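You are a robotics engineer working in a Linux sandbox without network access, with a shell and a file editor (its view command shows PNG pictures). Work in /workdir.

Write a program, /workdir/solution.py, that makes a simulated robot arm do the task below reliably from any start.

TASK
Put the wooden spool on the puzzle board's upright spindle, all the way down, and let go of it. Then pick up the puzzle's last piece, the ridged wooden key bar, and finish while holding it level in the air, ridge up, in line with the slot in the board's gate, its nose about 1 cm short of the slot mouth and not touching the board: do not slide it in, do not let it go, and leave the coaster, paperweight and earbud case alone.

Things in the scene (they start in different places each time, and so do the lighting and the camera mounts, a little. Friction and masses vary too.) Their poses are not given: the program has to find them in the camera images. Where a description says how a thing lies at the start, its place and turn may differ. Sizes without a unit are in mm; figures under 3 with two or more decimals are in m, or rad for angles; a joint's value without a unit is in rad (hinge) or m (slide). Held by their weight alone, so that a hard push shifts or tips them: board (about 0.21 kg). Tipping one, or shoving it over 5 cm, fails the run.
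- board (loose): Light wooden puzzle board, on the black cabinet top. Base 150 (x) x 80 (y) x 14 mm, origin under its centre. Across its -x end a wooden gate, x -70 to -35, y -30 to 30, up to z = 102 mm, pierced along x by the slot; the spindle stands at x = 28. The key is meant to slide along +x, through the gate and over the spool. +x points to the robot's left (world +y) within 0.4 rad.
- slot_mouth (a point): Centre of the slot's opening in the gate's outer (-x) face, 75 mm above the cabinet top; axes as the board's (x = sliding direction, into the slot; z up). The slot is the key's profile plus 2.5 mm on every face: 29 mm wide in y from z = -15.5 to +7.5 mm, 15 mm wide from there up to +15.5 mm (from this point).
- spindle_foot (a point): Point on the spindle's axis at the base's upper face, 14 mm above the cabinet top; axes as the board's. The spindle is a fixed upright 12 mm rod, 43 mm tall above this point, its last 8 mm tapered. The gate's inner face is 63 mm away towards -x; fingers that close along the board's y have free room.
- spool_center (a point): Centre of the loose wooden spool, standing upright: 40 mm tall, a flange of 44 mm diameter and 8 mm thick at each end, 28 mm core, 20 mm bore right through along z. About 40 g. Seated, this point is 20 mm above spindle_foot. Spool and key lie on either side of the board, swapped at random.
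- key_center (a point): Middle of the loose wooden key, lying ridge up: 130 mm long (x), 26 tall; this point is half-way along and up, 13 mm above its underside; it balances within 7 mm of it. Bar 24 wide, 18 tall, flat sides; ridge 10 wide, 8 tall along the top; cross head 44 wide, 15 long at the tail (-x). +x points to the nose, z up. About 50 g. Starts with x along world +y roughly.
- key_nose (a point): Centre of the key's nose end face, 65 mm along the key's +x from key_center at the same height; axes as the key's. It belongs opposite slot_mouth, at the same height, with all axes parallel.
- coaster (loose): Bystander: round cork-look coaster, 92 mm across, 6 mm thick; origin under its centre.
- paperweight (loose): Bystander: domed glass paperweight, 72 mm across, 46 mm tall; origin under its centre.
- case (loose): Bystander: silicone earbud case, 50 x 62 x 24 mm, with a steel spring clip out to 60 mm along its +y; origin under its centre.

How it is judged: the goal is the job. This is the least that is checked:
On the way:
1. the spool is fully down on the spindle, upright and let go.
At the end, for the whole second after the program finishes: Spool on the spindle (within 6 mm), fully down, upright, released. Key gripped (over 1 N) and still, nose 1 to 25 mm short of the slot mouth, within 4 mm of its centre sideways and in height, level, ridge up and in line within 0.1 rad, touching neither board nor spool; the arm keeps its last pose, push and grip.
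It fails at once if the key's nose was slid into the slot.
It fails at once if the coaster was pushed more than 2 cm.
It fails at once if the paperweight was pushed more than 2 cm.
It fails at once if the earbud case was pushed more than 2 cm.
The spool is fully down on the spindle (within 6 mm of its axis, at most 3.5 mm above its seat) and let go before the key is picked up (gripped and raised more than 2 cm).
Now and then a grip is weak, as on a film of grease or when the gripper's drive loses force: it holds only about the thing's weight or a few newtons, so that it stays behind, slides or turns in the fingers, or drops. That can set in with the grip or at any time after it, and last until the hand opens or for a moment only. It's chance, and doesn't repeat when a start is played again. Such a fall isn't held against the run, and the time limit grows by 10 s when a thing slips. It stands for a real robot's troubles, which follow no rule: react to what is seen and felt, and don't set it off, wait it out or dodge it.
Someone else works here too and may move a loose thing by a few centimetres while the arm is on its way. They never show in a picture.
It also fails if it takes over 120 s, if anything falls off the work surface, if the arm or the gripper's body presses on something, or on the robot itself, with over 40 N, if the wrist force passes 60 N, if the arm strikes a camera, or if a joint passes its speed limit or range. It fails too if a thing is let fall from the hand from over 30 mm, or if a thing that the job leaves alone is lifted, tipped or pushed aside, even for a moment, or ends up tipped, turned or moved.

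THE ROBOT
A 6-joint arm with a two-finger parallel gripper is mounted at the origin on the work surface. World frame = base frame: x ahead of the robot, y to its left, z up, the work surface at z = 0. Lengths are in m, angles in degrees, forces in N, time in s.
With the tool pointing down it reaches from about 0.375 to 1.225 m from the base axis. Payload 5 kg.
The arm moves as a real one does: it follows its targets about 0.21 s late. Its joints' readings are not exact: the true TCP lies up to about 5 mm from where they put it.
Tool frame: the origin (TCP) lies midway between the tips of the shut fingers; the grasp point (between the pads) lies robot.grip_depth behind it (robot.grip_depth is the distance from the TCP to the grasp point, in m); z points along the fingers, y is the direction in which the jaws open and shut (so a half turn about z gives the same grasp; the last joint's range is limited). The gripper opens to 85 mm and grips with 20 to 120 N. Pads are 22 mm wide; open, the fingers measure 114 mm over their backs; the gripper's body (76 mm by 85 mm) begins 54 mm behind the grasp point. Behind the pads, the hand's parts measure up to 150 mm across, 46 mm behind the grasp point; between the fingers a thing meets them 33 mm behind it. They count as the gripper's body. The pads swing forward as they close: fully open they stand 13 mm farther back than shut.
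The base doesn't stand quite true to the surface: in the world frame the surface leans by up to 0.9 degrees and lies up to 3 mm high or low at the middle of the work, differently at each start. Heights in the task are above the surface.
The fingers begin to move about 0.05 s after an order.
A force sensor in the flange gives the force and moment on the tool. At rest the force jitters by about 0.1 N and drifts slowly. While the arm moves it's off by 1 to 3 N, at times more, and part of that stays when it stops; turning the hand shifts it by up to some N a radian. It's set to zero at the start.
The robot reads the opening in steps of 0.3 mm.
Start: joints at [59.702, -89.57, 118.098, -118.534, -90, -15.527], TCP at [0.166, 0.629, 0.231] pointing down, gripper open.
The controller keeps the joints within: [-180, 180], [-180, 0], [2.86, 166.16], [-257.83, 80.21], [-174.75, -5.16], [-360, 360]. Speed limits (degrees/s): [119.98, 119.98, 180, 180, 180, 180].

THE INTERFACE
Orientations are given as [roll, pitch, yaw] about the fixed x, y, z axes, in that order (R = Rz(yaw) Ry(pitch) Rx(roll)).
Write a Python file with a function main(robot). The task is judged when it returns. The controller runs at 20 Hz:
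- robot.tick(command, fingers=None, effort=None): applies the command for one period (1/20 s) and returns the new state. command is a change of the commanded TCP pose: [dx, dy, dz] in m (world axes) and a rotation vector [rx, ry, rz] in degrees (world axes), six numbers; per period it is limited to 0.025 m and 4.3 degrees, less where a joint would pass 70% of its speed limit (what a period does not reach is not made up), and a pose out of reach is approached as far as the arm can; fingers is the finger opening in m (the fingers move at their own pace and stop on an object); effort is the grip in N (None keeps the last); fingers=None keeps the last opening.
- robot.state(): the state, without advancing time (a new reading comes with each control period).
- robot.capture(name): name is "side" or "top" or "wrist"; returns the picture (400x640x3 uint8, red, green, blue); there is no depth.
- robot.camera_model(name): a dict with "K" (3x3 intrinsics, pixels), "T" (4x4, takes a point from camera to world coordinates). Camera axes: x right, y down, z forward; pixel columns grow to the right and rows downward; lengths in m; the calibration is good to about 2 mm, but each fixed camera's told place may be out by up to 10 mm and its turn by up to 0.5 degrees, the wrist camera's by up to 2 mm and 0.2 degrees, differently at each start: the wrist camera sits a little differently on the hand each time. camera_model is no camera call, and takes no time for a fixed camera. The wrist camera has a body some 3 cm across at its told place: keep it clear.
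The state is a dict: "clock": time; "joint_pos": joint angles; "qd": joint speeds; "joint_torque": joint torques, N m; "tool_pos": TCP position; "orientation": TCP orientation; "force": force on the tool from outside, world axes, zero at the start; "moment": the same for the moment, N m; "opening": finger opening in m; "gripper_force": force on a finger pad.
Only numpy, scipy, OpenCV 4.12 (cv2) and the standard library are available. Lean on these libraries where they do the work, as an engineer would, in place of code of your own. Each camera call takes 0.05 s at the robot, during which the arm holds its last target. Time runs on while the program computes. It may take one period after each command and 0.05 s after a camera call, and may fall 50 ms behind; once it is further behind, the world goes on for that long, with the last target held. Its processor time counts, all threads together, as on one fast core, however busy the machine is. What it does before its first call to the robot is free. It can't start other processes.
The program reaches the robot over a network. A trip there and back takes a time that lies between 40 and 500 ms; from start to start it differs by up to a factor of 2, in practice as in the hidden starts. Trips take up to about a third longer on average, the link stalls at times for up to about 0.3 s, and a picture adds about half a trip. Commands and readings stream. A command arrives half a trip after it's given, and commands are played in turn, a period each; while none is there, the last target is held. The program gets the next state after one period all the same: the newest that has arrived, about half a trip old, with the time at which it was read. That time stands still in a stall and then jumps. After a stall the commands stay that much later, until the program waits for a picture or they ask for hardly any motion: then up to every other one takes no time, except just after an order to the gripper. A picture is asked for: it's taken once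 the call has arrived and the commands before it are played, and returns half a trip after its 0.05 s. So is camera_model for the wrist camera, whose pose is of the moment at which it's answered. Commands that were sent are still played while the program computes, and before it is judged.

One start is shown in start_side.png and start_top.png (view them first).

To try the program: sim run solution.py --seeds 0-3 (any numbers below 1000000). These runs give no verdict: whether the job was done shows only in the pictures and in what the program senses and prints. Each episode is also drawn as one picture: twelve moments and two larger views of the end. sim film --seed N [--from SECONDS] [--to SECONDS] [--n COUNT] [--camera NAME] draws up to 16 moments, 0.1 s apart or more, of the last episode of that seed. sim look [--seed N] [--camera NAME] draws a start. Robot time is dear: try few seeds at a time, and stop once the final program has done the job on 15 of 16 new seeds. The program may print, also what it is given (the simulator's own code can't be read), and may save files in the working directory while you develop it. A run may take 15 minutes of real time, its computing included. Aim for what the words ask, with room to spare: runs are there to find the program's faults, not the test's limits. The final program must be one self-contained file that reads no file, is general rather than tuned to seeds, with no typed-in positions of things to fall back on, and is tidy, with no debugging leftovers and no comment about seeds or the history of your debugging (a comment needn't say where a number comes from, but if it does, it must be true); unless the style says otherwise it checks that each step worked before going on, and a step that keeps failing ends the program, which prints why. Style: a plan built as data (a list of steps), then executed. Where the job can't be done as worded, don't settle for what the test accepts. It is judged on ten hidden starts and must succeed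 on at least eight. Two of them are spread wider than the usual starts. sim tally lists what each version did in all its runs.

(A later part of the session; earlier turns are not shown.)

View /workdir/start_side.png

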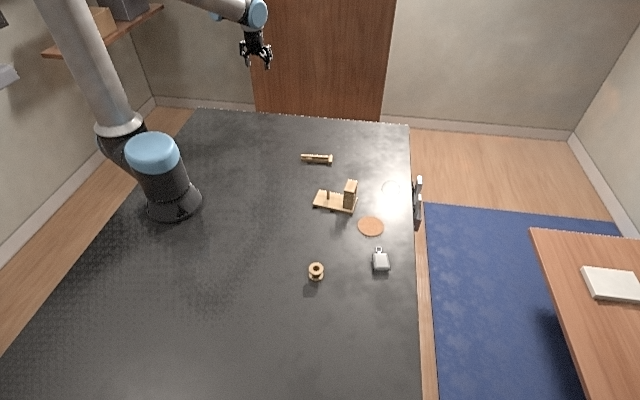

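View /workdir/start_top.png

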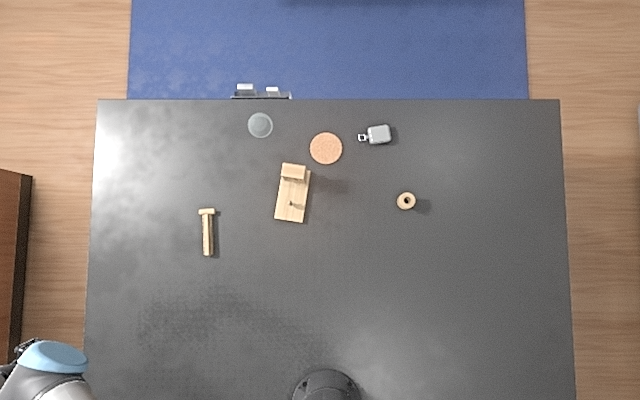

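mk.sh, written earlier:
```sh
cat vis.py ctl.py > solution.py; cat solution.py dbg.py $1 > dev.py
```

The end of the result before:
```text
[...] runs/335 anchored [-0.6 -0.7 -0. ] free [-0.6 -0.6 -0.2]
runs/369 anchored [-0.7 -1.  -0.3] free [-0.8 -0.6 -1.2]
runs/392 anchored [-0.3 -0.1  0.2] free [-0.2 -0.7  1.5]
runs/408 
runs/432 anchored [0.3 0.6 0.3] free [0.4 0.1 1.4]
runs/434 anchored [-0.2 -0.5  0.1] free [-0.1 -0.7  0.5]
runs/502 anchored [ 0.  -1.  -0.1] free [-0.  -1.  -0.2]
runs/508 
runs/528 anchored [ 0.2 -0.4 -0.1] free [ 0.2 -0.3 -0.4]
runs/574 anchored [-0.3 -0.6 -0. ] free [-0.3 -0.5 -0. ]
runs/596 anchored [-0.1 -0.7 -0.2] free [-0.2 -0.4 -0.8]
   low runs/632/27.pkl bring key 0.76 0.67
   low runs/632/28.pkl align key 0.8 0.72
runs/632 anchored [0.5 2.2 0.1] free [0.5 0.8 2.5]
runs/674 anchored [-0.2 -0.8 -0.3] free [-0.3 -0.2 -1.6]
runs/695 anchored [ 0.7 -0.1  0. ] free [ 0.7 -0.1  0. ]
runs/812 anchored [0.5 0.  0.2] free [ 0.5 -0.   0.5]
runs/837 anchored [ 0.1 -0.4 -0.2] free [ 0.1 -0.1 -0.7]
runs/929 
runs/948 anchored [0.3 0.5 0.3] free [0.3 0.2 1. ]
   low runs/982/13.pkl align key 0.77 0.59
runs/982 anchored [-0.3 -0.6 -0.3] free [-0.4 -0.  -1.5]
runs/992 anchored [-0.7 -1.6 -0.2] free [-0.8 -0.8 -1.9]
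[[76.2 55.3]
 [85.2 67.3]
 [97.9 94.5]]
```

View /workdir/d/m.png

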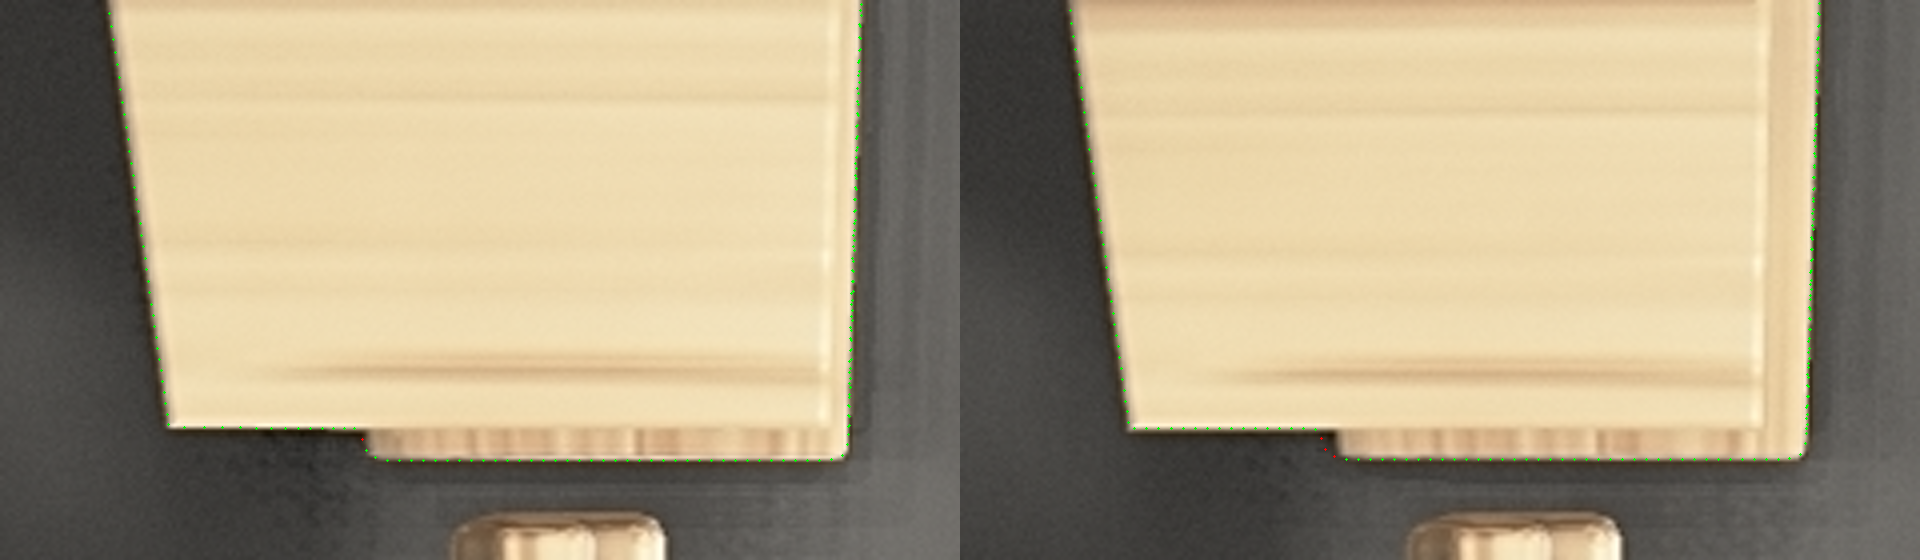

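```bash
cd /workdir && sh mk.sh cal.py && sim run dev.py --seeds 3000 2>&1 | tail -40
```

```bash
cd /workdir && awk 'length>120' solution.py; wc -l solution.py; cat vis.py
```

```bash
cd /workdir && head -c 29000 ctl.py
```

```bash
cd /workdir && tail -c +29001 ctl.py
```

```text
seed 3000: ran (49.11 s, 2.03 s of it while the program computed)
  peaks (forces smoothed over 0.04 s; joint_speed as a share of its limit): {'wrist_N': 13.51, 'joint_speed': 0.49}; upsets: ['spool was moved 17 mm at 3.2 s']
  printed:
    DIR runs/948
      0.0 survey:  b1:0.88
      5.0 locate board: [522.3 103.9  -0.7   0.    0.3 166.3] b2:0.98
      7.5 locate spool: [395.6 307.5  16.8   0.1  -0.2  -0.6] s3:0.95
      9.3 approach spool: [395.5 307.5  18.1   0.1  -0.4  -0.8] s4:0.93
      9.3 stand spool up:  
     12.9 grip spool: hand [   0.4   -0.7   16.5    0.1   -0.3 -167.1] o=43.0 g=29 s5:0.94
     14.7 lift spool: hand [   0.4   -0.7   16.5    0.2   -0.5 -167. ] o=43.0 g=30 s6:0.96 s6:0.97
     18.1 bring spool: hand [   0.4   -0.8   16.5    0.2   -0.6 -167.1] o=43.0 g=31 rel [  27.6   -0.6   90.1    0.3   -0.3 -166.8] B[524.1 103.6  -0.7   0.    0.3 165.7] s7:0.86 s7:0.86 b7:0.99 b8:0.98
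     23.2 seat spool: hand [   0.4   -0.8   16.5    0.2   -0.6 -167.1] o=43.0 g=31 rel [  27.8   -0.    35.7    0.3   -0.3 -167.1] B[524.1 103.6  -0.7   0.    0.3 165.7] F[-6.9 -1.6  7.7] 
     24.5 release spool: [496.8 110.6  33.2   0.    0.3 165.7] 
     26.5 check spool: [495.9 111.1  32.8   0.1   0.4 166.2] rel [25.8 -1.3 33.7  0.   0.  -0. ] B[520.9 103.6  -0.7   0.1   0.4 166.2] b9:0.98 s9:0.98
     28.9 locate key: [ 627.8 -308.3   17.3    0.    -0.  -170.3] k10:1.00
     30.8 approach key: [ 628.4 -308.1   15.1    0.1    0.3 -170.3] k11:0.97
     30.8 free key: [ 628.4 -308.1   15.1    0.1    0.3 -170.3] 
     34.6 grip key: hand [ 3.3 -0.6  8.7  0.1  0.3 -0.1] o=22.6 g=50 k12:0.81
     36.4 lift key: hand [ 3.2 -0.6  8.6  0.1  0.2 -0.1] o=22.6 g=50 k13:0.89 k13:0.87
     40.6 bring key: hand [ 4.6 -0.7  8.7  0.1  0.3 -0. ] o=22.6 g=50 rel [-149.1   -1.8   74.9    0.1   -0.     0.7] B[522.1 104.4  -0.5  -0.    0.4 165.7] k14:0.80 k14:0.58 k14:0.83 k14:0.59 k14:0.51 k14:0.43 k14:0.14 k14:0.58
     41.9 align key: hand [ 4.6 -0.7  8.7  0.1  0.3 -0. ] o=22.6 g=50 rel [-145.1   -0.8   74.9   -0.    -0.     0.3] B[521.9 104.3  -0.5  -0.    0.4 165.4] k16:0.81 k16:0.79 b16:0.93
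    TOUCH key on gate nose 2.3:0.1 2.1:0.0 1.9:0.3 1.8:0.1 1.6:0.8 1.4:2.1 1.3:2.3
    Done after 47.5 s: as seen, the spool is 1.3 mm off the spindle's axis and -0.4 mm from its seat; the key's nose is 10.1 mm short of the slot, -0.5 mm aside, -0.1 mm up, 0.3 degrees out of line, gripped with 51 N.
seed 3000 drawn, picture: /workdir/pics/film_80_3000.png
1 run
```

```text
952 solution.py
"""Seats the spool on the puzzle board's spindle, then holds the key in line before the gate's slot.

The top camera finds the three wooden things roughly. The wrist camera then fits their outlines closely,
on the cabinet top and in the hand. PLAN, at the end, lists the steps and where to resume when one fails.
"""
import itertools
from dataclasses import dataclass
from typing import Callable

import cv2
import numpy as np
from numpy.linalg import inv
from scipy.linalg import eigh
from scipy.ndimage import map_coordinates
from scipy.spatial.transform import Rotation

cv2.setNumThreads(1)
MM = 1e-3


class StepFailed(Exception):
    """A step's check did not pass; the message says why."""


# ---------------------------------------------------------------- geometry

def pose(position=(0, 0, 0), roll=0.0, pitch=0.0, yaw=0.0):
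    """4x4 transform from a position in m and fixed-axis angles in degrees."""
    T = np.eye(4)
    T[:3, :3] = Rotation.from_euler("xyz", [roll, pitch, yaw], degrees=True).as_matrix()
    T[:3, 3] = position
    return T


def shift(x=0.0, y=0.0, z=0.0):
    """Translation given in mm."""
    return pose(np.array([x, y, z]) * MM)


def apply(T, points):
    return points @ T[:3, :3].T + T[:3, 3]


def heading(T):
    return np.degrees(np.arctan2(T[1, 0], T[0, 0]))


def tilt(T):
    """Angle in degrees between a frame's z axis and its parent's."""
    return np.degrees(np.arccos(np.clip(T[2, 2], -1, 1)))


def gap(A, B):
    """Distance in mm and angle in degrees between two poses."""
    turn = Rotation.from_matrix(A[:3, :3].T @ B[:3, :3])
    return np.linalg.norm(A[:3, 3] - B[:3, 3]) / MM, np.degrees(turn.magnitude())


def box(x, y, z, radius=0.0):
    """Hull points of a box with rounded edges, from its extents in mm."""
    extents = np.sort(np.array([x, y, z], float))
    fan = np.array(list(itertools.product((0, 1), repeat=3))[1:], float)
    fan = fan / np.linalg.norm(fan, axis=1, keepdims=True) if radius else fan[:1]
    signs = np.array(list(itertools.product((-1, 1), repeat=3)))
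    corners = extents.mean(1) + signs * (np.ptp(extents, axis=1) / 2 - radius)
    return (corners[:, None] + radius * signs[:, None] * fan).reshape(-1, 3) * MM


def rod(radius, z, x=0.0):
    """Hull points of an upright cylinder, from its sizes in mm."""
    angles = np.linspace(0, 2 * np.pi, 32, endpoint=False)
    return np.array([[x + radius * np.cos(a), radius * np.sin(a), h] for a in angles for h in z]) * MM


# Each thing is a union of convex parts, in the frame the task gives it.
# Edge radii, and the standing spool's flange, bore and top, are the sizes that fit the pictures.
SPOOL_TOP = 17.3
SHAPES = {
    "board": [box((-75, 75), (-40, 40), (0, 14), 3), box((-70, -35), (-30, 30), (14, 102)), rod(6, (14, 52), 28)],
    "spool": [rod(21.7, (-20, -12)), rod(14, (-12, 12)), rod(21.7, (11, SPOOL_TOP))],
    "key": [box((-55, 65), (-12, 12), (-13, 5), 3), box((-50, 65), (-5, 5), (0, 13), 2),
            box((-65, -50), (-22, 22), (-13, 5), 3)],
}
# Circles on the spool's end faces that show against other wood: points, +1 for a rim or -1 for the bore, end.
RIMS = {"spool": [(rod(radius, (z,)), sense, np.sign(z))
                  for radius, sense in ((21.7, 1), (10.3, -1)) for z in (SPOOL_TOP, -20)]}


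def pad_setback(opening):
    """How far behind the TCP the fingertips stand, in mm, at an opening in mm."""
    return 13 * (opening / 85) ** 3


def hand_parts(opening):
    """Convex parts around the hand in the tool frame, for an opening in mm; first, the pad far from the camera."""
    half, tip = opening / 2, -pad_setback(opening)
    parts = []
    for side in (-1, 1):
        parts.append(box((-11, 11), (side * half, side * (half + 12)), (tip - 46, tip)))
        knuckle = box((-19, 19), (side * half, side * (half + 26)), (tip - 58, tip - 50))
        root = box((-19, 19), (side * (7 + 0.25 * half), side * (50 + 0.6 * half)), (-95, -85))
        parts.append(np.vstack([knuckle, root]))
    return parts + [box((-22, 22), (-43, 43), (-110, -86))]


# ------------------------------------------------------------------ vision

WOOD_WARMTH = 16    # excess of red over blue, in grey levels, from which a pixel may be wood


class View:
    """One picture with its camera pose, its wood pixels and the pixels that the hand hides."""

    def __init__(self, image, K, camera, hand=None, opening=0.0):
        self.K, self.camera, self.to_camera, self.hand = K, camera, inv(camera), hand
        rgb = image.astype(np.float32)
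        self.grey = cv2.cvtColor(rgb, cv2.COLOR_RGB2GRAY)
        # Wood is redder than the neutral cabinet top, whose own tint is that of the lamps.
        redness = (rgb[::4, ::4, 0] + 1) / (rgb[::4, ::4, 2] + 1)
        neutral = (np.abs(redness - 1.05) < 0.2) & (self.grey[::4, ::4] > 45)
        tint = np.median(redness[neutral]) if neutral.any() else 1.0
        self.warmth = rgb[..., 0] - np.minimum(tint * rgb[..., 2], rgb[..., 2] + 12)
        # Colour bleeds past edges, so the limit follows the warmest pixel nearby; highlights on wood are white.
        warm = self.warmth > np.maximum(WOOD_WARMTH + 4, 0.55 * cv2.dilate(self.warmth, np.ones((7, 7))))
        warm &= rgb[..., 1] - rgb[..., 2] > 0.3 * self.warmth + 0.5 * (tint - 1) * rgb[..., 2]     # not a red halo
        highlight = (self.grey > 215) & (cv2.morphologyEx(self.grey, cv2.MORPH_TOPHAT, np.ones((31, 31))) > 70)
        self.wood = warm | (highlight & (cv2.dilate(warm.astype(np.uint8), np.ones((15, 15))) > 0))
        self.lit_wood = self.wood & (self.grey > 0.75 * cv2.dilate(self.grey * self.wood, np.ones((61, 61))))
        parts = hand_parts(opening) if hand is not None else []
        self.hidden, self.hidden_in_hand = self.mask(parts, hand), self.mask(parts[1:], hand)

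    def project(self, points):
        rays = apply(self.to_camera, points)
        return (rays[:, :2] / np.maximum(rays[:, 2:], 0.01)) * self.K[[0, 1], [0, 1]] + self.K[:2, 2]

    def point_at(self, pixel, height):
        """The world point at a given height that shows at a pixel."""
        ray = self.camera[:3, :3] @ np.linalg.solve(self.K, [*pixel, 1.0])
        return self.camera[:3, 3] + ray * (height - self.camera[2, 3]) / min(ray[2], -1e-3)

    def mask(self, parts, T):
        return fill([self.project(apply(T, part)) for part in parts], self.grey.shape)


def fill(point_sets, size):
    """Mask of the union of the convex hulls of some sets of pixels."""
    mask = np.zeros(size, np.uint8)
    for pixels in point_sets:
        cv2.fillConvexPoly(mask, cv2.convexHull(np.round(pixels * 8).astype(np.int32)), 1, shift=3)
    return mask


def sample(image, pixels, outside=0.0):
    return map_coordinates(image, [pixels[..., 1], pixels[..., 0]], order=1, cval=outside, output=np.float32)


def contour(view, part, T):
    """Points along a convex part's outline, in its own frame, and their outward normals in the picture."""
    pixels = view.project(apply(T, part))
    ring = cv2.convexHull(pixels.astype(np.float32), returnPoints=False).ravel()
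    ring = np.append(ring, ring[0])
    sides = np.diff(pixels[ring], axis=0)
    lengths = np.linalg.norm(sides, axis=1) + 1e-9
    ends = np.cumsum(lengths)
    along = np.arange(1.0, ends[-1], 3.0)
    i = np.searchsorted(ends, along)
    share = ((ends[i] - along) / lengths[i])[:, None]
    return part[ring[i]] * share + part[ring[i + 1]] * (1 - share), sides[i][:, ::-1] * [1, -1] / lengths[i, None]


def outline(view, name, T, blocked):
    """A thing's visible edges: points in its frame, their pixels, their normals, and which of them are rims."""
    silhouette = view.mask(SHAPES[name], T)
    eye = apply(inv(T), view.camera[:3, 3])
    curves = [(part, 1, False) for part in SHAPES[name]]
    distance = np.linalg.norm(eye)
    if distance < 0.5:      # rims count only from near by, on an end that faces the camera
        curves += [(rim, sense, True) for rim, sense, end in RIMS.get(name, ()) if end * eye[2] > 0.5 * distance]
    edges = []
    for part, sense, is_rim in curves:
        points, normals = contour(view, part, T)
        pixels, normals = view.project(apply(T, points)), sense * normals
        keep = (sample(silhouette, pixels + 2.5 * normals, 1) > 0.3) == is_rim
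        for offset in (-3, 0, 4):
            keep &= sample(blocked, pixels + offset * normals, 1) < 0.3
        edges.append((points[keep], pixels[keep], normals[keep], np.full(keep.sum(), is_rim)))
    return [np.concatenate(column) for column in zip(*edges)]


def edge_offsets(view, pixels, normals, is_rim, reach, held=False):
    """Distance along each normal to the edge where the wood ends (NaN if none), and whether wood lies beyond."""
    steps = np.arange(-reach - 6, reach + 6.1, 0.5)
    lines = pixels[:, None] + steps[:, None] * normals[:, None]
    grey, warmth = sample(view.grey, lines), sample(view.warmth, lines)

    def at(profile, distance):
        """The profile's values `distance` pixels beyond each candidate edge."""
        first = int(12 + 2 * distance)
        return profile[..., first:first + len(steps) - 24]

    inner, outer, far = np.maximum(at(warmth, -3.5), at(warmth, -1.5)), at(warmth, 2.5), at(warmth, 5.5)
    darkening = at(grey, -1.5) - at(grey, 1.5)
    is_edge = (inner > far + 10) & (outer - far < 0.4 * (inner - far)) & (far < 2 * WOOD_WARMTH)
    is_edge |= (at(grey, -1.5) > 215) & (darkening > 50) & (outer < 1.75 * WOOD_WARMTH)
    is_edge |= is_rim[:, None] & (darkening > 25)
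    # Against the wood's own glow in the glossy cabinet top, or the cork under a held thing, only brightness tells.
    wood_beyond = warmth[:, len(steps) // 2 + 8] > 1.6 * WOOD_WARMTH
    unlit = at(sample(view.lit_wood, lines), 4) < 0.5
    is_edge |= wood_beyond[:, None] & unlit & (darkening > (20 if reach <= 3 else 45))
    if held and reach <= 3:
        is_edge |= wood_beyond[:, None] & (np.abs(darkening) > 20)
    # Shaded wood can be as bright as the cabinet top, so the loss of colour counts as well.
    slope = np.hypot(at(grey, 0.5) - at(grey, -0.5), 1.5 * np.maximum(at(warmth, -1) - at(warmth, 1), 0))
    peak = (slope >= np.roll(slope, 1, 1)) & (slope >= np.roll(slope, -1, 1))
    strength = slope * is_edge * peak / (1 + (at(steps, 0) / reach) ** 2)
    best = 1 + strength[:, 1:-1].argmax(1)
    rows = np.arange(len(best))
    before, top, after = (slope[rows, best + k] for k in (-1, 0, 1))
    offsets = at(steps, 0)[best] + 0.25 * (after - before) / np.maximum(2 * top - before - after, 1e-3)
    offsets[strength[rows, best] < 4] = np.nan
    return offsets, np.isnan(offsets) & wood_beyond


@dataclass
class Fit:
    pose: np.ndarray
    quality: float      # share of the outline that lies on an edge, in the worst view
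    weakest: float = 0  # the same share in the direction where it is least, in the last view


def fit(views, name, start, spread, others=(), held=False):
    """Pulls a thing's outline onto the edges in the views.

    `spread` is how far the true pose may be from `start` in mm along and degrees about the axes of the world,
    or of the tool if the thing is `held`; `others` are the (name, pose) of things that may hide it.
    """
    T, axes = start.copy(), views[0].hand[:3, :3] if held else np.eye(3)
    stiffness = np.diag(1 / (np.array(spread) * np.repeat([MM, np.pi / 180], 3))) @ np.kron(np.eye(2), axes.T)
    blocked = [(view.hidden_in_hand if held else view.hidden).copy() for view in views]
    for (view, mask), (other, where) in itertools.product(zip(views, blocked), others):
        mask |= view.mask(SHAPES[other], where)
    for reach in (10, 6, 4, 3, 2, 2):
        rows, errors, shares = [], [], []
        for view, mask in zip(views, blocked):
            points, pixels, normals, is_rim = outline(view, name, T, mask)
            if held and name == "key":      # its side towards the camera shows as a thin band: two edges in one
                clear = normals[:, 0] < 0.5
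                points, pixels, normals, is_rim = points[clear], pixels[clear], normals[clear], is_rim[clear]
            if len(points) < 15:
                return Fit(T, 0.0)
            offsets, on_wood = edge_offsets(view, pixels, normals, is_rim, reach, held)
            on_edge = np.abs(offsets) < 1.3
            shares.append(on_edge.sum() / max(np.sum(~on_wood), 0.6 * len(offsets)))
            found = ~np.isnan(offsets)
            world = apply(T, points[found])
            # Change of the pixel along its normal per metre that the point moves.
            pull = np.stack([((view.project(world + 1e-5 * axis) - pixels[found]) * normals[found]).sum(1) / 1e-5
                             for axis in np.eye(3)], 1)
            rows.append(np.hstack([pull, np.cross(world - T[:3, 3], pull)]))
            errors.append(offsets[found])
        J, errors = np.vstack(rows), np.concatenate(errors)
        drift = np.r_[T[:3, 3] - start[:3, 3], Rotation.from_matrix(T[:3, :3] @ start[:3, :3].T).as_rotvec()]
        step = np.zeros(6)
        for _ in range(4):
            weights = 1 / np.sqrt(1 + ((errors - J @ step) / (0.3 * reach)) ** 2) / max(1.5, reach / 2)
            step = np.linalg.lstsq(np.vstack([J * weights[:, None], stiffness]),
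                                   np.r_[errors * weights, -stiffness @ drift], rcond=None)[0]
        T[:3, 3] += step[:3]
        T[:3, :3] = Rotation.from_rotvec(step[3:]).as_matrix() @ T[:3, :3]
    weakest = eigh(normals[on_edge].T @ normals[on_edge], normals.T @ normals + np.eye(2), eigvals_only=True)[0]
    return Fit(T, min(shares), weakest)


def match(view, evidence, scale, name, T, radius):
    """Slides a thing's silhouette over the wood pixels, up to `radius` pixels: the best score and its pose."""
    hulls = [view.project(apply(T, part)) * scale for part in SHAPES[name]]
    corner = np.floor(np.vstack(hulls).min(0)).astype(int) - 5
    size = np.ceil(np.vstack(hulls).max(0)).astype(int) + 6 - corner
    if size.max() > 250:
        return -1.0, T
    inside = fill([hull - corner for hull in hulls], size[::-1])
    rim = cv2.dilate(inside, np.ones((9, 9))) - cv2.dilate(inside, np.ones((3, 3)))
    template = (inside / inside.sum() - rim / rim.sum()).astype(np.float32) / 2
    slide = int(radius * scale)
    window = cv2.warpAffine(evidence, np.float32([[1, 0, slide - corner[0]], [0, 1, slide - corner[1]]]),
                            tuple(size + 2 * slide), flags=cv2.INTER_NEAREST)
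    _, score, _, at = cv2.minMaxLoc(cv2.matchTemplate(window, template, cv2.TM_CCORR))
    moved = T.copy()
    moved[:3, 3] = view.point_at(view.project(T[None, :3, 3])[0] + (np.array(at) - slide) / scale, T[2, 3])
    return score, moved


RESTING = {
    "board": [pose(yaw=a) for a in range(0, 360, 10)],
    "key": [shift(z=13) @ pose(yaw=a) for a in range(0, 360, 10)],
    "spool": [shift(z=20)] + [shift(z=22) @ pose(pitch=90, yaw=a) for a in range(0, 180, 15)],
}


def search(view, wood, name, floor, others, depth):
    """Yields the merit and the pose of each credible match of a resting thing with a mask of wood pixels."""
    scale = min(1.0, (view.camera[2, 3] - floor) / view.K[0, 0] / (2.2 * MM))
    unknown = view.hidden.copy()
    for other, where in others:
        unknown |= cv2.dilate(view.mask(SHAPES[other], where), np.ones((3, 3), np.uint8))
    evidence = np.where(unknown, 0, np.where(wood, 1, -1)).astype(np.float32)
    evidence = cv2.warpAffine(cv2.blur(evidence, (2, 2), anchor=(0, 0)) if scale < 0.6 else evidence,
                              np.float32([[scale, 0, 0], [0, scale, 0]]), evidence.shape[::-1])
    _, _, stats, centres = cv2.connectedComponentsWithStats((wood & (unknown == 0)).astype(np.uint8))
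    found = []
    for (_, _, width, height, area), centre in zip(stats[1:], centres[1:]):
        spot = view.point_at(centre, floor + 0.02)
        if not 60 < area * scale ** 2 < 12000 or not 0.3 < np.hypot(*spot[:2]) < 1.1:
            continue
        for rest in RESTING[name]:
            guess = pose([*spot[:2], floor]) @ rest
            found.append(match(view, evidence, scale, name, guess, min(max(width, height) / 2, 40 / scale)))
    for _, guess in sorted(found, key=lambda hit: -hit[0])[:10]:
        guess = match(view, evidence, scale, name, guess, 8 / scale)[1]
        result = fit([view], name, guess, (20, 20, depth, 0.6, 0.6, 10), others)
        score = match(view, evidence, scale, name, result.pose, 0)[0]
        # A halo can spoil the score; an outline that fits all round makes up for that, unless it is a mere circle.
        sure = name != "spool" and result.quality > 0.85 and result.weakest > 0.6
        if score > (0.45 if sure else 0.65) and result.quality > 0.6:
            yield score + result.quality + 0.5 * result.weakest, result.pose


def find(view, name, floor=0.0, others=(), depth=8.0):
    """A resting thing's pose from anywhere in a picture, or None. `depth` is the doubt about `floor`, in mm."""
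    hits = [hit for wood in (view.wood, view.lit_wood) for hit in search(view, wood, name, floor, others, depth)]
    return max(hits, key=lambda hit: hit[0])[1] if hits else None


def clutter(view, others):
    """Mask of the sharp edges that belong to no known thing: bystanders, but not glare or shadows."""
    edges = cv2.Canny(cv2.GaussianBlur(view.grey, (0, 0), 1).astype(np.uint8), 50, 100, L2gradient=True)
    known = view.hidden.copy()
    for name, T in others:
        known |= view.mask(SHAPES[name], T)
    bright = cv2.dilate(view.grey, np.ones((5, 5))) > np.median(view.grey[known == 0]) + 25
    return (edges > 0) & bright & (cv2.dilate(known, np.ones((9, 9))) == 0)
```

```text


# --------------------------------------------------------------------- arm

DOWN = pose(roll=180)
PERIOD = 0.05
FAST, SLOW = 0.36, 0.08     # m/s
TURN_RATE = 75.0            # degrees/s
OPEN = 85                   # mm


class Arm:
    """Smooth moves of the commanded pose, the fingers, and pictures from the wrist."""

    def __init__(self, robot):
        self.robot = robot
        self.state = robot.state()
        self.target = self.measured()
        model = robot.camera_model("wrist")
        self.K, self.mount = model["K"], inv(self.target) @ model["T"]
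        self.width = None       # opening in mm at which a thing is held
        self.least_grip = 0.0   # the lowest pad force since then

    def measured(self):
        return pose(self.state["tool_pos"], *self.state["orientation"])

    @property
    def opening(self):
        return self.state["opening"] / MM

    def tick(self, command=(0, 0, 0, 0, 0, 0), **fingers):
        self.state = self.robot.tick(np.array(command, float), **fingers)
        self.least_grip = min(self.least_grip, self.state["gripper_force"])
        if self.width and self.opening < self.width - 8:
            self.width = None
            raise StepFailed("the thing slipped out of the fingers")

    def wait(self, seconds):
        for _ in range(round(seconds / PERIOD)):
            self.tick()

    def path(self, start, goal):
        """A straight move as a function of its progress, with its length in m and its turn in degrees."""
        turn = (heading(goal) - heading(start) + 180) % 360 - 180
        if abs(self.state["joint_pos"][5] - turn) > 300 and abs(turn) > 45:
            turn -= np.copysign(360, turn)
        lean = Rotation.from_matrix((inv(pose(yaw=turn) @ start) @ goal)[:3, :3]).as_rotvec()
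        travel = goal[:3, 3] - start[:3, 3]

        def at(share):
            T = pose(start[:3, 3] + share * travel, yaw=share * turn)
            T[:3, :3] = T[:3, :3] @ start[:3, :3] @ Rotation.from_rotvec(share * lean).as_matrix()
            return T
        return at, np.linalg.norm(travel), np.hypot(turn, np.degrees(np.linalg.norm(lean)))

    def move(self, goal, speed=FAST, until=None):
        """Commands a straight move. Returns True if `until()` cut it short."""
        at, length, angle = self.path(self.target, goal)
        cruise = int(np.ceil(max(length / speed, angle / TURN_RATE, PERIOD) / PERIOD))
        profile = np.convolve(np.ones(cruise), np.hanning(4 + min(cruise, 5))[1:-1])
        for share in np.cumsum(profile) / profile.sum():
            T = at(share)
            turn = Rotation.from_matrix(T[:3, :3] @ self.target[:3, :3].T).as_rotvec(degrees=True)
            command, self.target = np.r_[T[:3, 3] - self.target[:3, 3], turn], T
            self.tick(command)
            if until and until():
                return True
        return False

    def rise_to(self, height):
        if self.target[2, 3] < height:
            self.move(shift(z=(height - self.target[2, 3]) / MM) @ self.target, 0.2)

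    def settle(self, until=None):
        """Waits until the readings show the arm at its target. Returns True if `until()` cut that short."""
        for _ in range(40):
            self.tick()
            if until and until():
                return True
            if gap(self.measured(), self.target)[0] < 0.4:
                break
        return False

    def lower(self, goal, speed, pushed):
        """Moves until at the goal or `pushed()`; in that case backs off to where the push began and returns True."""
        if self.move(goal, speed, pushed) or self.settle(pushed):
            self.move(self.measured())
            return True
        return False

    def look(self):
        """A wrist picture, taken at rest."""
        self.wait(0.5)
        for _ in range(8):
            image = self.robot.capture("wrist")
            self.tick()
            hand = self.measured()
            if np.abs(self.state["qd"]).max() < 0.6:
                if np.any(np.greater(gap(hand, self.target), (2, 0.5))):    # the controller cut a command short
                    self.target = hand
                return View(image, self.K, hand @ self.mount, hand, self.opening)
        raise StepFailed("the arm does not come to rest")

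    def fingers(self, opening, effort=None):
        """Orders an opening in mm and waits until the fingers have moved and stopped."""
        self.width = None
        self.tick(fingers=opening * MM, effort=effort)
        readings = [(self.state["clock"], self.opening)]
        for _ in range(60):
            self.tick()
            readings.append((self.state["clock"], self.opening))
            earlier = [o for clock, o in readings if clock < self.state["clock"] - 0.15]
            stopped = earlier and abs(earlier[-1] - self.opening) < 0.4 and abs(readings[0][1] - self.opening) > 2
            if stopped or abs(self.opening - opening) < 1.5:
                break

    def push_sensor(self, newtons):
        """A test for an upward force on the tool that is `newtons` more than the present one."""
        start = self.state["force"][2]
        return lambda: self.state["force"][2] - start > newtons


# --------------------------------------------------------------------- job

SEAT = shift(x=28, z=34)                    # the seated spool in the board's frame
NOSE_GAP = 10                               # mm
TRAVEL_HEIGHT = 0.135                       # of the empty hand, above the gate
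WIDTH = {"spool": 44, "key": 24}            # mm between the pads
APPROACH_OPENING = {"spool": 70, "key": 46}
EFFORT = {"spool": 30, "key": 50}
LIGHT_EFFORT = 20                           # for setting down, so that a thing gives way if it lands early
GRASP = {"spool": shift(z=-16) @ DOWN,      # the tool in the thing's frame: fingertips 4 mm above its underside
         "key": shift(x=-4, z=-9) @ DOWN}
# Doubt about a held thing's pose in the tool frame (mm, degrees): as the fingers close, while the grip holds,
# and if it slips. The pads keep the key from moving sideways, which is what lets a picture tell its height.
SPREAD = {"spool": {"closing": (3, 3, 3, 0.5, 0.5, 1), "steady": (3, 2, 3, 1, 3, 1), "slipping": (5, 2, 3, 1, 6, 1)},
          "key": {"closing": (1, 2, 0.3, 0.3, 0.1, 0.4), "steady": (1, 0.2, 0.5, 0.3, 0.5, 0.15),
                  "slipping": (5, 0.15, 4, 0.3, 6, 0.1)}}
# Points of a held thing, and how far (mm) each may seem to move in the plane of the pads, along and across
# the camera's line of sight, before that is a slip.
SLIP_LIMITS = {"spool": [((0, 0, -20), (5, 3)), ((0, 0, 20), (5, 3))],
               "key": [((-57, 0, 0), (5, 1.3)), ((65, 0, 0), (5, 3))]}
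GRIPPER_BODY = box((-42, 42), (-43, 43), (-200, -73))
CAMERA_BODY = box((-20, 20), (-20, 20), (-20, 20))


def key_at(distance):
    """The key in the board's frame, in line with the slot and its nose `distance` mm short of the mouth."""
    return shift(x=-70 - distance - 65, z=75)


def upright(T, yaw=None):
    return pose(T[:3, 3], yaw=heading(T) if yaw is None else yaw)


def overlap(parts, obstacles, margin):
    """Whether any of two lists of convex parts, each taken as an upright prism, come within `margin` mm."""
    pad = np.array(list(itertools.product((-1, 1), repeat=2))) * margin * MM * 0.85
    for part, obstacle in itertools.product(parts, obstacles):
        if np.all(part.min(0) < obstacle.max(0) + margin * MM) and np.all(part.max(0) > obstacle.min(0) - margin * MM):
            padded = (part[:, None, :2] + pad).reshape(-1, 2)
            hulls = [cv2.convexHull(np.float32(points / MM)) for points in (padded, obstacle[:, :2])]
            if cv2.intersectConvexConvex(*hulls)[0] > 0:
                return True
    return False


class Job:
    """What is known about the scene, and the steps that the plan is made of."""

    def __init__(self, robot):
        self.robot, self.arm = robot, Arm(robot)
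        self.parked = self.arm.target
        self.poses = {}         # last known world pose of each thing
        self.overview = None    # the wrist picture in which a thing was last located
        self.held = None        # name of the thing in the hand
        self.in_hand = None     # its pose in the tool frame
        self.gripped = None     # the same when the fingers closed
        self.origin = None      # where it was picked up
        self.key_home = None    # where the key was picked up first
        self.board_located = None       # the board's pose as the wrist camera saw it whole
        self.board_confirmed = False    # seen unmoved from above during this carry, after a poor near picture

    # -- helpers

    def others(self, name):
        return [(other, T) for other, T in self.poses.items() if other != name]

    def floor(self, name):
        """Height of the surface on which a thing was last seen at rest."""
        return apply(self.poses[name], np.vstack(SHAPES[name]))[:, 2].min()

    def collides(self, hand, name, margin, opening=None):
        """Whether the hand at a pose, with what it holds, is too near any known thing but `name`."""
        opening = opening or self.arm.opening
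        knuckles = box((-19, 19), (-opening / 2 - 33, opening / 2 + 33), (-100, -63))
        parts = hand_parts(opening) + [knuckles, GRIPPER_BODY, apply(self.arm.mount, CAMERA_BODY)]
        if self.held:
            parts += [apply(self.in_hand, part) for part in SHAPES[self.held]]
        obstacles = [apply(T, part) for other, T in self.others(name) for part in SHAPES[other]]
        return overlap([apply(hand, part) for part in parts], obstacles, margin)

    def carry(self, goal):
        """Takes the held thing to a hand pose by the first of a few routes that clears the other things."""
        start, board = self.arm.target, self.poses["board"]
        ends = [inv(board) @ T for T in (start, goal)]
        side = np.sign(ends[0][1, 3] + ends[1][1, 3])
        corners = [board @ shift(y=side * aside - T[1, 3] / MM) @ T for aside in (60, 110) for T in ends]
        over = [shift(z=max(0, board[2, 3] + TRAVEL_HEIGHT - T[2, 3]) / MM) @ T for T in (start, goal)]
        for route in [[goal]] + [[corner, goal] for corner in corners] + [over + [goal]]:
            legs = [self.arm.path(a, b)[0] for a, b in zip([start] + route, route)]
            on_the_way = (leg(share) for leg in legs for share in np.linspace(0.05, 0.95, 16))
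            if not any(self.collides(hand, self.held, 7) for hand in on_the_way):
                break
        for waypoint in route:
            self.arm.move(waypoint)

    def crowding(self, name, grasps):
        """For each grasp, the number of pixels of unknown things' edges where the fingertips would come down."""
        half, edges = APPROACH_OPENING[name] / 2, clutter(self.overview, self.poses.items())
        tips = [box((-17, 17), (side * (half - 3), side * (half + 21)), (-20, 0)) for side in (-1, 1)]
        return [edges[self.overview.mask(tips, grasp) > 0].sum() for grasp in grasps]

    def grasp_yaw(self, name):
        """The hand's heading for a grasp: along the key; for the round spool, the board's if there is room."""
        if name == "key":
            return heading(self.poses[name])
        turns = np.arange(-90, 91, 15)
        yaws = heading(self.poses["board"]) + turns
        grasps = [upright(self.poses[name], yaw) @ GRASP[name] for yaw in yaws]
        tight = np.array([[self.collides(grasp, name, margin, APPROACH_OPENING[name]) for margin in (2, 6, 12)]
                          for grasp in grasps])
        costs = tight @ [1000, 1, 1] + np.divide(self.crowding(name, grasps), 10) + np.abs(turns) / 90
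        if costs.min() >= 1000:
            raise StepFailed("there is no room for the fingers around the spool")
        return yaws[costs.argmin()]

    def check_force(self, name):
        if self.arm.least_grip < 0.6 * EFFORT[name]:
            raise StepFailed(f"the grip on the {name} fell to {self.arm.least_grip:.0f} N")

    def see_held(self, view):
        """Updates the held thing's pose from a picture, and fails if it has slipped in the fingers."""
        name = self.held
        best = Fit(None, -1.0)
        for sag, pitch in [(0, 0), *itertools.product((0, 8), (-12, 12, -24, 24, -36, 36)), (8, 0), (16, 0)]:
            guess = view.hand @ shift(z=sag - 8) @ pose(pitch=pitch) @ shift(z=8) @ self.gripped
            result = fit([view], name, guess, SPREAD[name]["slipping"], held=True)
            best = result if result.quality > best.quality + 0.08 else best
            if best.quality > 0.8:
                break
        if best.quality < 0.5:
            raise StepFailed(f"the {name} is not to be seen where it should be in the hand")
        self.in_hand = inv(view.hand) @ best.pose
        for point, limits in SLIP_LIMITS[name]:
            moved = ((self.in_hand - self.gripped) @ shift(*point))[[0, 2], 3] / MM
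            x, z = (self.gripped @ shift(*point) - self.arm.mount)[[0, 2], 3]
            if np.any(np.abs(np.array([[x, z], [-z, x]]) @ moved) / np.hypot(x, z) > limits):
                raise StepFailed(f"the {name} has slipped in the fingers by {np.hypot(*moved):.0f} mm")
        self.poses[name] = fit([view], name, view.hand @ self.gripped, SPREAD[name]["steady"], held=True).pose
        self.in_hand = inv(view.hand) @ self.poses[name]
        self.check_force(name)

    def see_board(self, view):
        """Updates the board's pose from a near picture; returns False if it is no longer where it was.

        A near picture shows only part of the board, so height and tilt stay close to those seen from above.
        """
        result = fit([view], "board", self.board_located, (5, 5, 0.2, 0.08, 0.08, 3), self.others("board"))
        seen = result.quality > 0.65 and result.weakest > 0.3
        if seen:
            self.poses["board"] = result.pose
        return seen

    def board_in_place(self, view):
        """Checks the board in a near picture. If that fails, goes to find it from above and returns False."""
        if self.see_board(view) or self.board_confirmed:
            return True
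        before = self.poses["board"]
        self.locate("board")
        self.board_confirmed = gap(before, self.poses["board"])[0] < 5
        return False

    def carry_to_board(self, place, see_held=True):
        """Brings the held thing to `place()`, a hand pose that goes with the board, and sees the board there."""
        for _ in range(3):
            self.carry(place())
            view = self.arm.look()
            self.poses[self.held] = view.hand @ self.in_hand
            if see_held:
                self.see_held(view)
            if self.board_in_place(view):
                return
        raise StepFailed("the board is not to be seen where it should be")

    def side_of_board(self, T):
        """+1 or -1: the side along the board's y on which a pose lies."""
        return np.copysign(1, (inv(self.poses["board"]) @ T)[1, 3])

    def over_spindle(self, aside=0.0, above=56.0):
        """The hand pose that holds the spool `above` mm over its seat and `aside` mm along the board's y."""
        return upright(self.poses["board"] @ shift(y=aside, z=above) @ SEAT) @ DOWN @ pose(-self.in_hand[:3, 3])

    def before_slot(self, distance, aside=0.0, above=0.0):
        """The hand pose that holds the key's nose `distance` mm short of the slot, or that far off its line."""
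        return self.poses["board"] @ shift(y=aside, z=above) @ key_at(distance) @ inv(self.in_hand)

    def close_on(self, name):
        self.arm.fingers(0, EFFORT[name])
        if abs(self.arm.opening - WIDTH[name]) > 4:
            raise StepFailed(f"the fingers shut to {self.arm.opening:.0f} mm instead of on the {name}")
        self.arm.wait(0.2)
        self.arm.least_grip = self.arm.state["gripper_force"]
        self.check_force(name)
        self.arm.width = self.arm.opening

    def let_go(self):
        self.held = None
        self.arm.fingers(np.clip(self.arm.opening + 20, APPROACH_OPENING["key"], OPEN))
        self.arm.rise_to(TRAVEL_HEIGHT)

    def put_back(self):
        """Sets the held thing down at its origin, however it now sits in the fingers."""
        arm = self.arm
        goal = self.origin @ inv(self.in_hand)
        tips = apply(goal, np.vstack(hand_parts(arm.opening)))[:, 2].min()
        floor = apply(self.origin, np.vstack(SHAPES[self.held]))[:, 2].min()
        goal = shift(z=max(1.5, 3 - (tips - floor) / MM)) @ goal
        if np.linalg.norm((goal - arm.target)[:2, 3]) > 0.02:
            arm.rise_to(goal[2, 3] + 0.07)
            self.carry(shift(z=70) @ goal)
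        arm.move(shift(z=25) @ goal, 0.15)
        arm.tick(effort=LIGHT_EFFORT)
        arm.settle()
        arm.lower(goal, 0.02, arm.push_sensor(4))
        self.poses[self.held] = self.origin
        self.let_go()

    # -- steps

    def survey(self):
        if gap(self.arm.target, self.parked)[0] > 10:       # out of the top camera's way
            self.arm.move(self.parked)
            self.arm.settle()
        model = self.robot.camera_model("top")
        view = View(self.robot.capture("top"), model["K"], model["T"])
        self.poses = {}
        for name in ("board", "key", "spool"):
            T = find(view, name, others=self.others(name), depth=1)
            if T is None:
                raise StepFailed(f"the top camera does not show the {name}")
            self.poses[name] = T

    def locate(self, name):
        """Finds a thing with the wrist camera, from above where it was last seen."""
        arm, floor = self.arm, self.floor("board")
        spot = self.poses[name]
        yaw = heading(self.poses["board"] if name == "spool" else spot)
        first = (0.14, 0)
        if name == "board":     # from straight above its two ends look alike, so look from a little aside
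            first = (0.17, 50)
            yaw += 180 * (spot[:2, 0] @ spot[:2, 3] > 0)
        arm.rise_to(TRAVEL_HEIGHT)
        for height, aside in (first, (0.26, 80)):
            arm.move(pose([*spot[:2, 3], height], yaw=yaw) @ shift(x=-40, y=21 + aside) @ DOWN)
            self.overview = arm.look()
            if self.held:
                self.poses[self.held] = self.overview.hand @ self.in_hand
            T = find(self.overview, name, floor, self.others(name) if self.held or name != "board" else ())
            if T is not None:
                self.poses[name] = T
                if name == "board":
                    self.board_located = T
                return
        raise StepFailed(f"the wrist camera does not show the {name}")

    def approach(self, name):
        """Hovers just above a thing until a picture from there confirms its pose."""
        arm, view = self.arm, self.overview
        arm.tick(fingers=APPROACH_OPENING[name] * MM)
        for _ in range(4):
            hover = shift(z=50) @ upright(self.poses[name], self.grasp_yaw(name)) @ GRASP[name]
            if gap(arm.target, hover)[1] > 30 or self.collides(arm.path(arm.target, hover)[0](0.6), name, 15):
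                arm.rise_to(TRAVEL_HEIGHT)
                arm.move(shift(z=(TRAVEL_HEIGHT - hover[2, 3]) / MM) @ hover)
            arm.move(hover)
            earlier, view = view, arm.look()
            views, start, board = [earlier, view], self.poses[name].copy(), self.poses["board"]
            if name == "key":       # it leans as the board does, and its length gives its height from one picture
                start[:3, :3] = (board @ pose(yaw=heading(start) - heading(board)))[:3, :3]
                views = [view]
            result = fit(views, name, start, (10, 10, 8, 0.5, 0.5, 5), self.others(name))
            if result.quality > 0.6 and result.weakest > 0.3:
                self.poses[name] = result.pose
                return
            T = find(view, name, self.floor(name), self.others(name), depth=2)
            if T is None:
                break
            self.poses[name] = T
        raise StepFailed(f"the {name} is not where it was seen")

    def stand_spool_up(self):
        """Rights a spool that has fallen over: grips it with the hand leaning one way, and leans the other."""
        arm, lying = self.arm, self.poses["spool"]
        if tilt(lying) < 45:
            return
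        axis = heading(lying @ pose(pitch=-90))
        yaws = sorted((axis, axis + 180), key=lambda yaw: abs((yaw - heading(arm.target) + 180) % 360 - 180))
        for yaw, leans in itertools.product(yaws, ((-50, 40), (40, -50))):
            take, put = (pose(lying[:3, 3], pitch=lean, yaw=yaw) @ DOWN @ shift(z=14) for lean in leans)
            backed_off = [T @ shift(z=-45) for T in (take, put)]
            in_reach = all(np.hypot(*(T @ shift(z=-250))[:2, 3]) > 0.38 for T in (take, put))
            if in_reach and not any(self.collides(T, "spool", 6) for T in [take, put] + backed_off):
                break
        else:
            raise StepFailed("there is no room to stand the fallen spool up")
        arm.rise_to(TRAVEL_HEIGHT)
        arm.move(shift(z=90) @ backed_off[0])
        arm.move(backed_off[0], 0.15)
        arm.move(take, SLOW)
        arm.settle()
        self.close_on("spool")
        arm.move(shift(z=14) @ take, SLOW)
        arm.move(shift(z=14) @ put, SLOW)
        arm.move(shift(z=1) @ put, 0.03)
        arm.settle()
        arm.fingers(APPROACH_OPENING["spool"])
        arm.move(backed_off[1], SLOW)
        self.locate("spool")
        self.approach("spool")
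        if tilt(self.poses["spool"]) > 45:
            raise StepFailed("the spool still lies on its side")

    def free_key(self):
        """Takes a key that has fallen against something back to where it first lay, by any part that is free."""
        if self.key_home is None or gap(self.poses["key"], self.key_home)[0] < 15:
            return
        grasps = [upright(self.poses["key"]) @ shift(x=x) @ GRASP["key"] for x in (0, 14, -14, 28, -28, 40, 52)]
        free = [grasp for grasp, pixels in zip(grasps, self.crowding("key", grasps))
                if pixels < 5 and not self.collides(grasp, "key", 4)]
        if not free:
            raise StepFailed("there is no room for the fingers beside the fallen key")
        if free[0] is grasps[0]:
            return
        self.grip("key", free[0])
        self.origin = self.key_home
        self.put_back()
        self.locate("key")
        self.approach("key")

    def grip(self, name, grasp=None):
        arm = self.arm
        if grasp is None:
            grasp = upright(self.poses[name], heading(arm.target) if name == "spool" else None) @ GRASP[name]
        pushed = arm.push_sensor(8)
        arm.move(shift(z=48) @ grasp, SLOW)
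        if arm.lower(grasp, SLOW, pushed):
            arm.move(shift(z=50) @ grasp)
            raise StepFailed(f"the fingers met something on the way down to the {name}")
        self.close_on(name)
        view = arm.look()       # what later pictures of the thing in the hand are compared with
        result = fit([view], name, self.poses[name], SPREAD[name]["closing"], held=True)
        if result.quality < 0.5:
            raise StepFailed(f"the {name} is not to be seen between the fingers")
        self.held, self.origin, self.board_confirmed = name, result.pose, False
        self.in_hand = self.gripped = inv(view.hand) @ result.pose
        if name == "key" and self.key_home is None:
            self.key_home = result.pose

    def lift(self):
        self.arm.move(shift(z=70) @ self.arm.target, 0.15)
        self.see_held(self.arm.look())

    def bring_spool(self):
        """Stops first beside the board, where the spool shows against the cabinet top, then over the spindle."""
        side = self.side_of_board(self.arm.target)
        self.carry_to_board(lambda: self.over_spindle(aside=80 * side))
        self.carry_to_board(self.over_spindle, see_held=False)

    def seat_spool(self):
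        arm = self.arm
        arm.width = None        # a spool that slips from here falls onto the spindle; the check will tell
        arm.tick(effort=LIGHT_EFFORT)
        pushed = arm.push_sensor(4)
        arm.move(self.over_spindle(above=48), SLOW)
        if arm.lower(self.over_spindle(above=36), 0.02, pushed):
            arm.move(self.over_spindle(), SLOW)
            arm.width = WIDTH["spool"]
            raise StepFailed("the spool met the spindle's tip")
        if not arm.lower(self.over_spindle(above=3), 0.04, pushed):
            arm.lower(self.over_spindle(above=-1.5), 0.0015, arm.push_sensor(2))

    def release_spool(self):
        self.held = None
        self.arm.fingers(62)
        if self.arm.opening < WIDTH["spool"] + 8:
            raise StepFailed("the fingers do not open")
        self.poses["spool"] = self.poses["board"] @ SEAT
        self.arm.rise_to(self.poses["board"][2, 3] + 0.125)

    def check_seated(self):
        """Looks from the side, where the spool's upper flange shows beyond the board's edge."""
        self.arm.tick(fingers=OPEN * MM)
        side = self.side_of_board(self.poses["key"])
        for aside in (190 * side, -130 * side):
            self.arm.move(upright(self.poses["board"] @ shift(x=-30, y=21 + aside, z=125)) @ DOWN)
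            view = self.arm.look()
            self.see_board(view)
            seated = self.poses["board"] @ SEAT
            result = fit([view], "spool", seated, (3, 3, 4, 0.3, 0.3, 1))
            error = (inv(seated) @ result.pose)[:3, 3] / MM
            if result.quality > 0.55 and np.hypot(*error[:2]) < 6 and -6 < error[2] < 3.5:
                self.poses["spool"] = result.pose
                return
        raise StepFailed("the spool is not to be seen on its seat")

    def bring_key(self):
        """Stops first beside the gate, far enough to clear a board that someone has moved, then before it."""
        side = self.side_of_board(self.arm.target)
        self.carry_to_board(lambda: self.before_slot(-50, aside=115 * side, above=6))
        self.carry_to_board(lambda: self.before_slot(NOSE_GAP + 6))

    def align_key(self):
        """Corrects the key's pose until a picture shows it in place and still firmly held."""
        for _ in range(5):
            self.arm.move(self.before_slot(NOSE_GAP), SLOW)
            view = self.arm.look()
            self.see_held(view)
            if not self.board_in_place(view):
                self.bring_key()
                continue
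            distance, angle = gap(self.poses["key"], self.poses["board"] @ key_at(NOSE_GAP))
            if distance < 1.0 and angle < 1.0:
                return
        raise StepFailed("the key does not come to rest in line with the slot")

    def summary(self):
        board = self.poses["board"]
        spool = (inv(board @ SEAT) @ self.poses["spool"])[:3, 3] / MM
        key = inv(board @ key_at(0)) @ self.poses["key"]
        nose = (shift(x=-65) @ key @ shift(x=65))[:3, 3] / MM
        return (f"as seen, the spool is {np.hypot(*spool[:2]):.1f} mm off the spindle's axis and {spool[2]:+.1f} mm "
                f"from its seat; the key's nose is {-nose[0]:.1f} mm short of the slot, {nose[1]:+.1f} mm aside, "
                f"{nose[2]:+.1f} mm up, {gap(key, np.eye(4))[1]:.1f} degrees out of line, "
                f"gripped with {self.arm.state['gripper_force']:.0f} N.")

    def recover(self):
        """After a failed step: puts back what the hand still holds, and lifts the open hand clear."""
        if self.held and self.arm.width:
            try:
                return self.put_back()
            except StepFailed as trouble:
                print(f"putting the {self.held} back: {trouble}")
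        if self.held:       # it has fallen, so look for it under the hand
            self.poses[self.held] = self.origin.copy()
            self.poses[self.held][:2, 3] = self.arm.measured()[:2, 3]
        self.let_go()


# -------------------------------------------------------------------- plan

@dataclass
class Step:
    name: str
    action: Callable
    args: tuple
    retry_from: str     # the step to go on from if this one fails


PLAN = [
    Step("survey", Job.survey, (), "survey"),
    Step("locate board", Job.locate, ("board",), "survey"),
    Step("locate spool", Job.locate, ("spool",), "check spool"),    # it may have fallen onto the spindle
    Step("approach spool", Job.approach, ("spool",), "locate spool"),
    Step("stand spool up", Job.stand_spool_up, (), "locate spool"),
    Step("grip spool", Job.grip, ("spool",), "locate spool"),
    Step("lift spool", Job.lift, (), "locate spool"),
    Step("bring spool", Job.bring_spool, (), "locate spool"),
    Step("seat spool", Job.seat_spool, (), "locate spool"),
    Step("release spool", Job.release_spool, (), "release spool"),
    Step("check spool", Job.check_seated, (), "locate spool"),
    Step("locate key", Job.locate, ("key",), "locate key"),
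    Step("approach key", Job.approach, ("key",), "locate key"),
    Step("free key", Job.free_key, (), "locate key"),
    Step("grip key", Job.grip, ("key",), "locat
```

```text
e key"),
    Step("lift key", Job.lift, (), "locate key"),
    Step("bring key", Job.bring_key, (), "locate key"),
    Step("align key", Job.align_key, (), "locate key"),
]
MAX_FAILURES = 4    # of any one step


def main(robot):
    job = Job(robot)
    names = [step.name for step in PLAN]
    failures = dict.fromkeys(names, 0)
    index = 0
    while index < len(PLAN):
        step = PLAN[index]
        try:
            step.action(job, *step.args)
            index += 1
        except StepFailed as trouble:
            print(f"{job.arm.state['clock']:.1f} s, {step.name}: {trouble}")
            failures[step.name] += 1
            job.recover()
            if failures[step.name] == MAX_FAILURES:
                print(f"Giving up: '{step.name}' failed {MAX_FAILURES} times.")
                return
            index = names.index(step.retry_from)
    print(f"Done after {job.arm.state['clock']:.1f} s: {job.summary()}")
```

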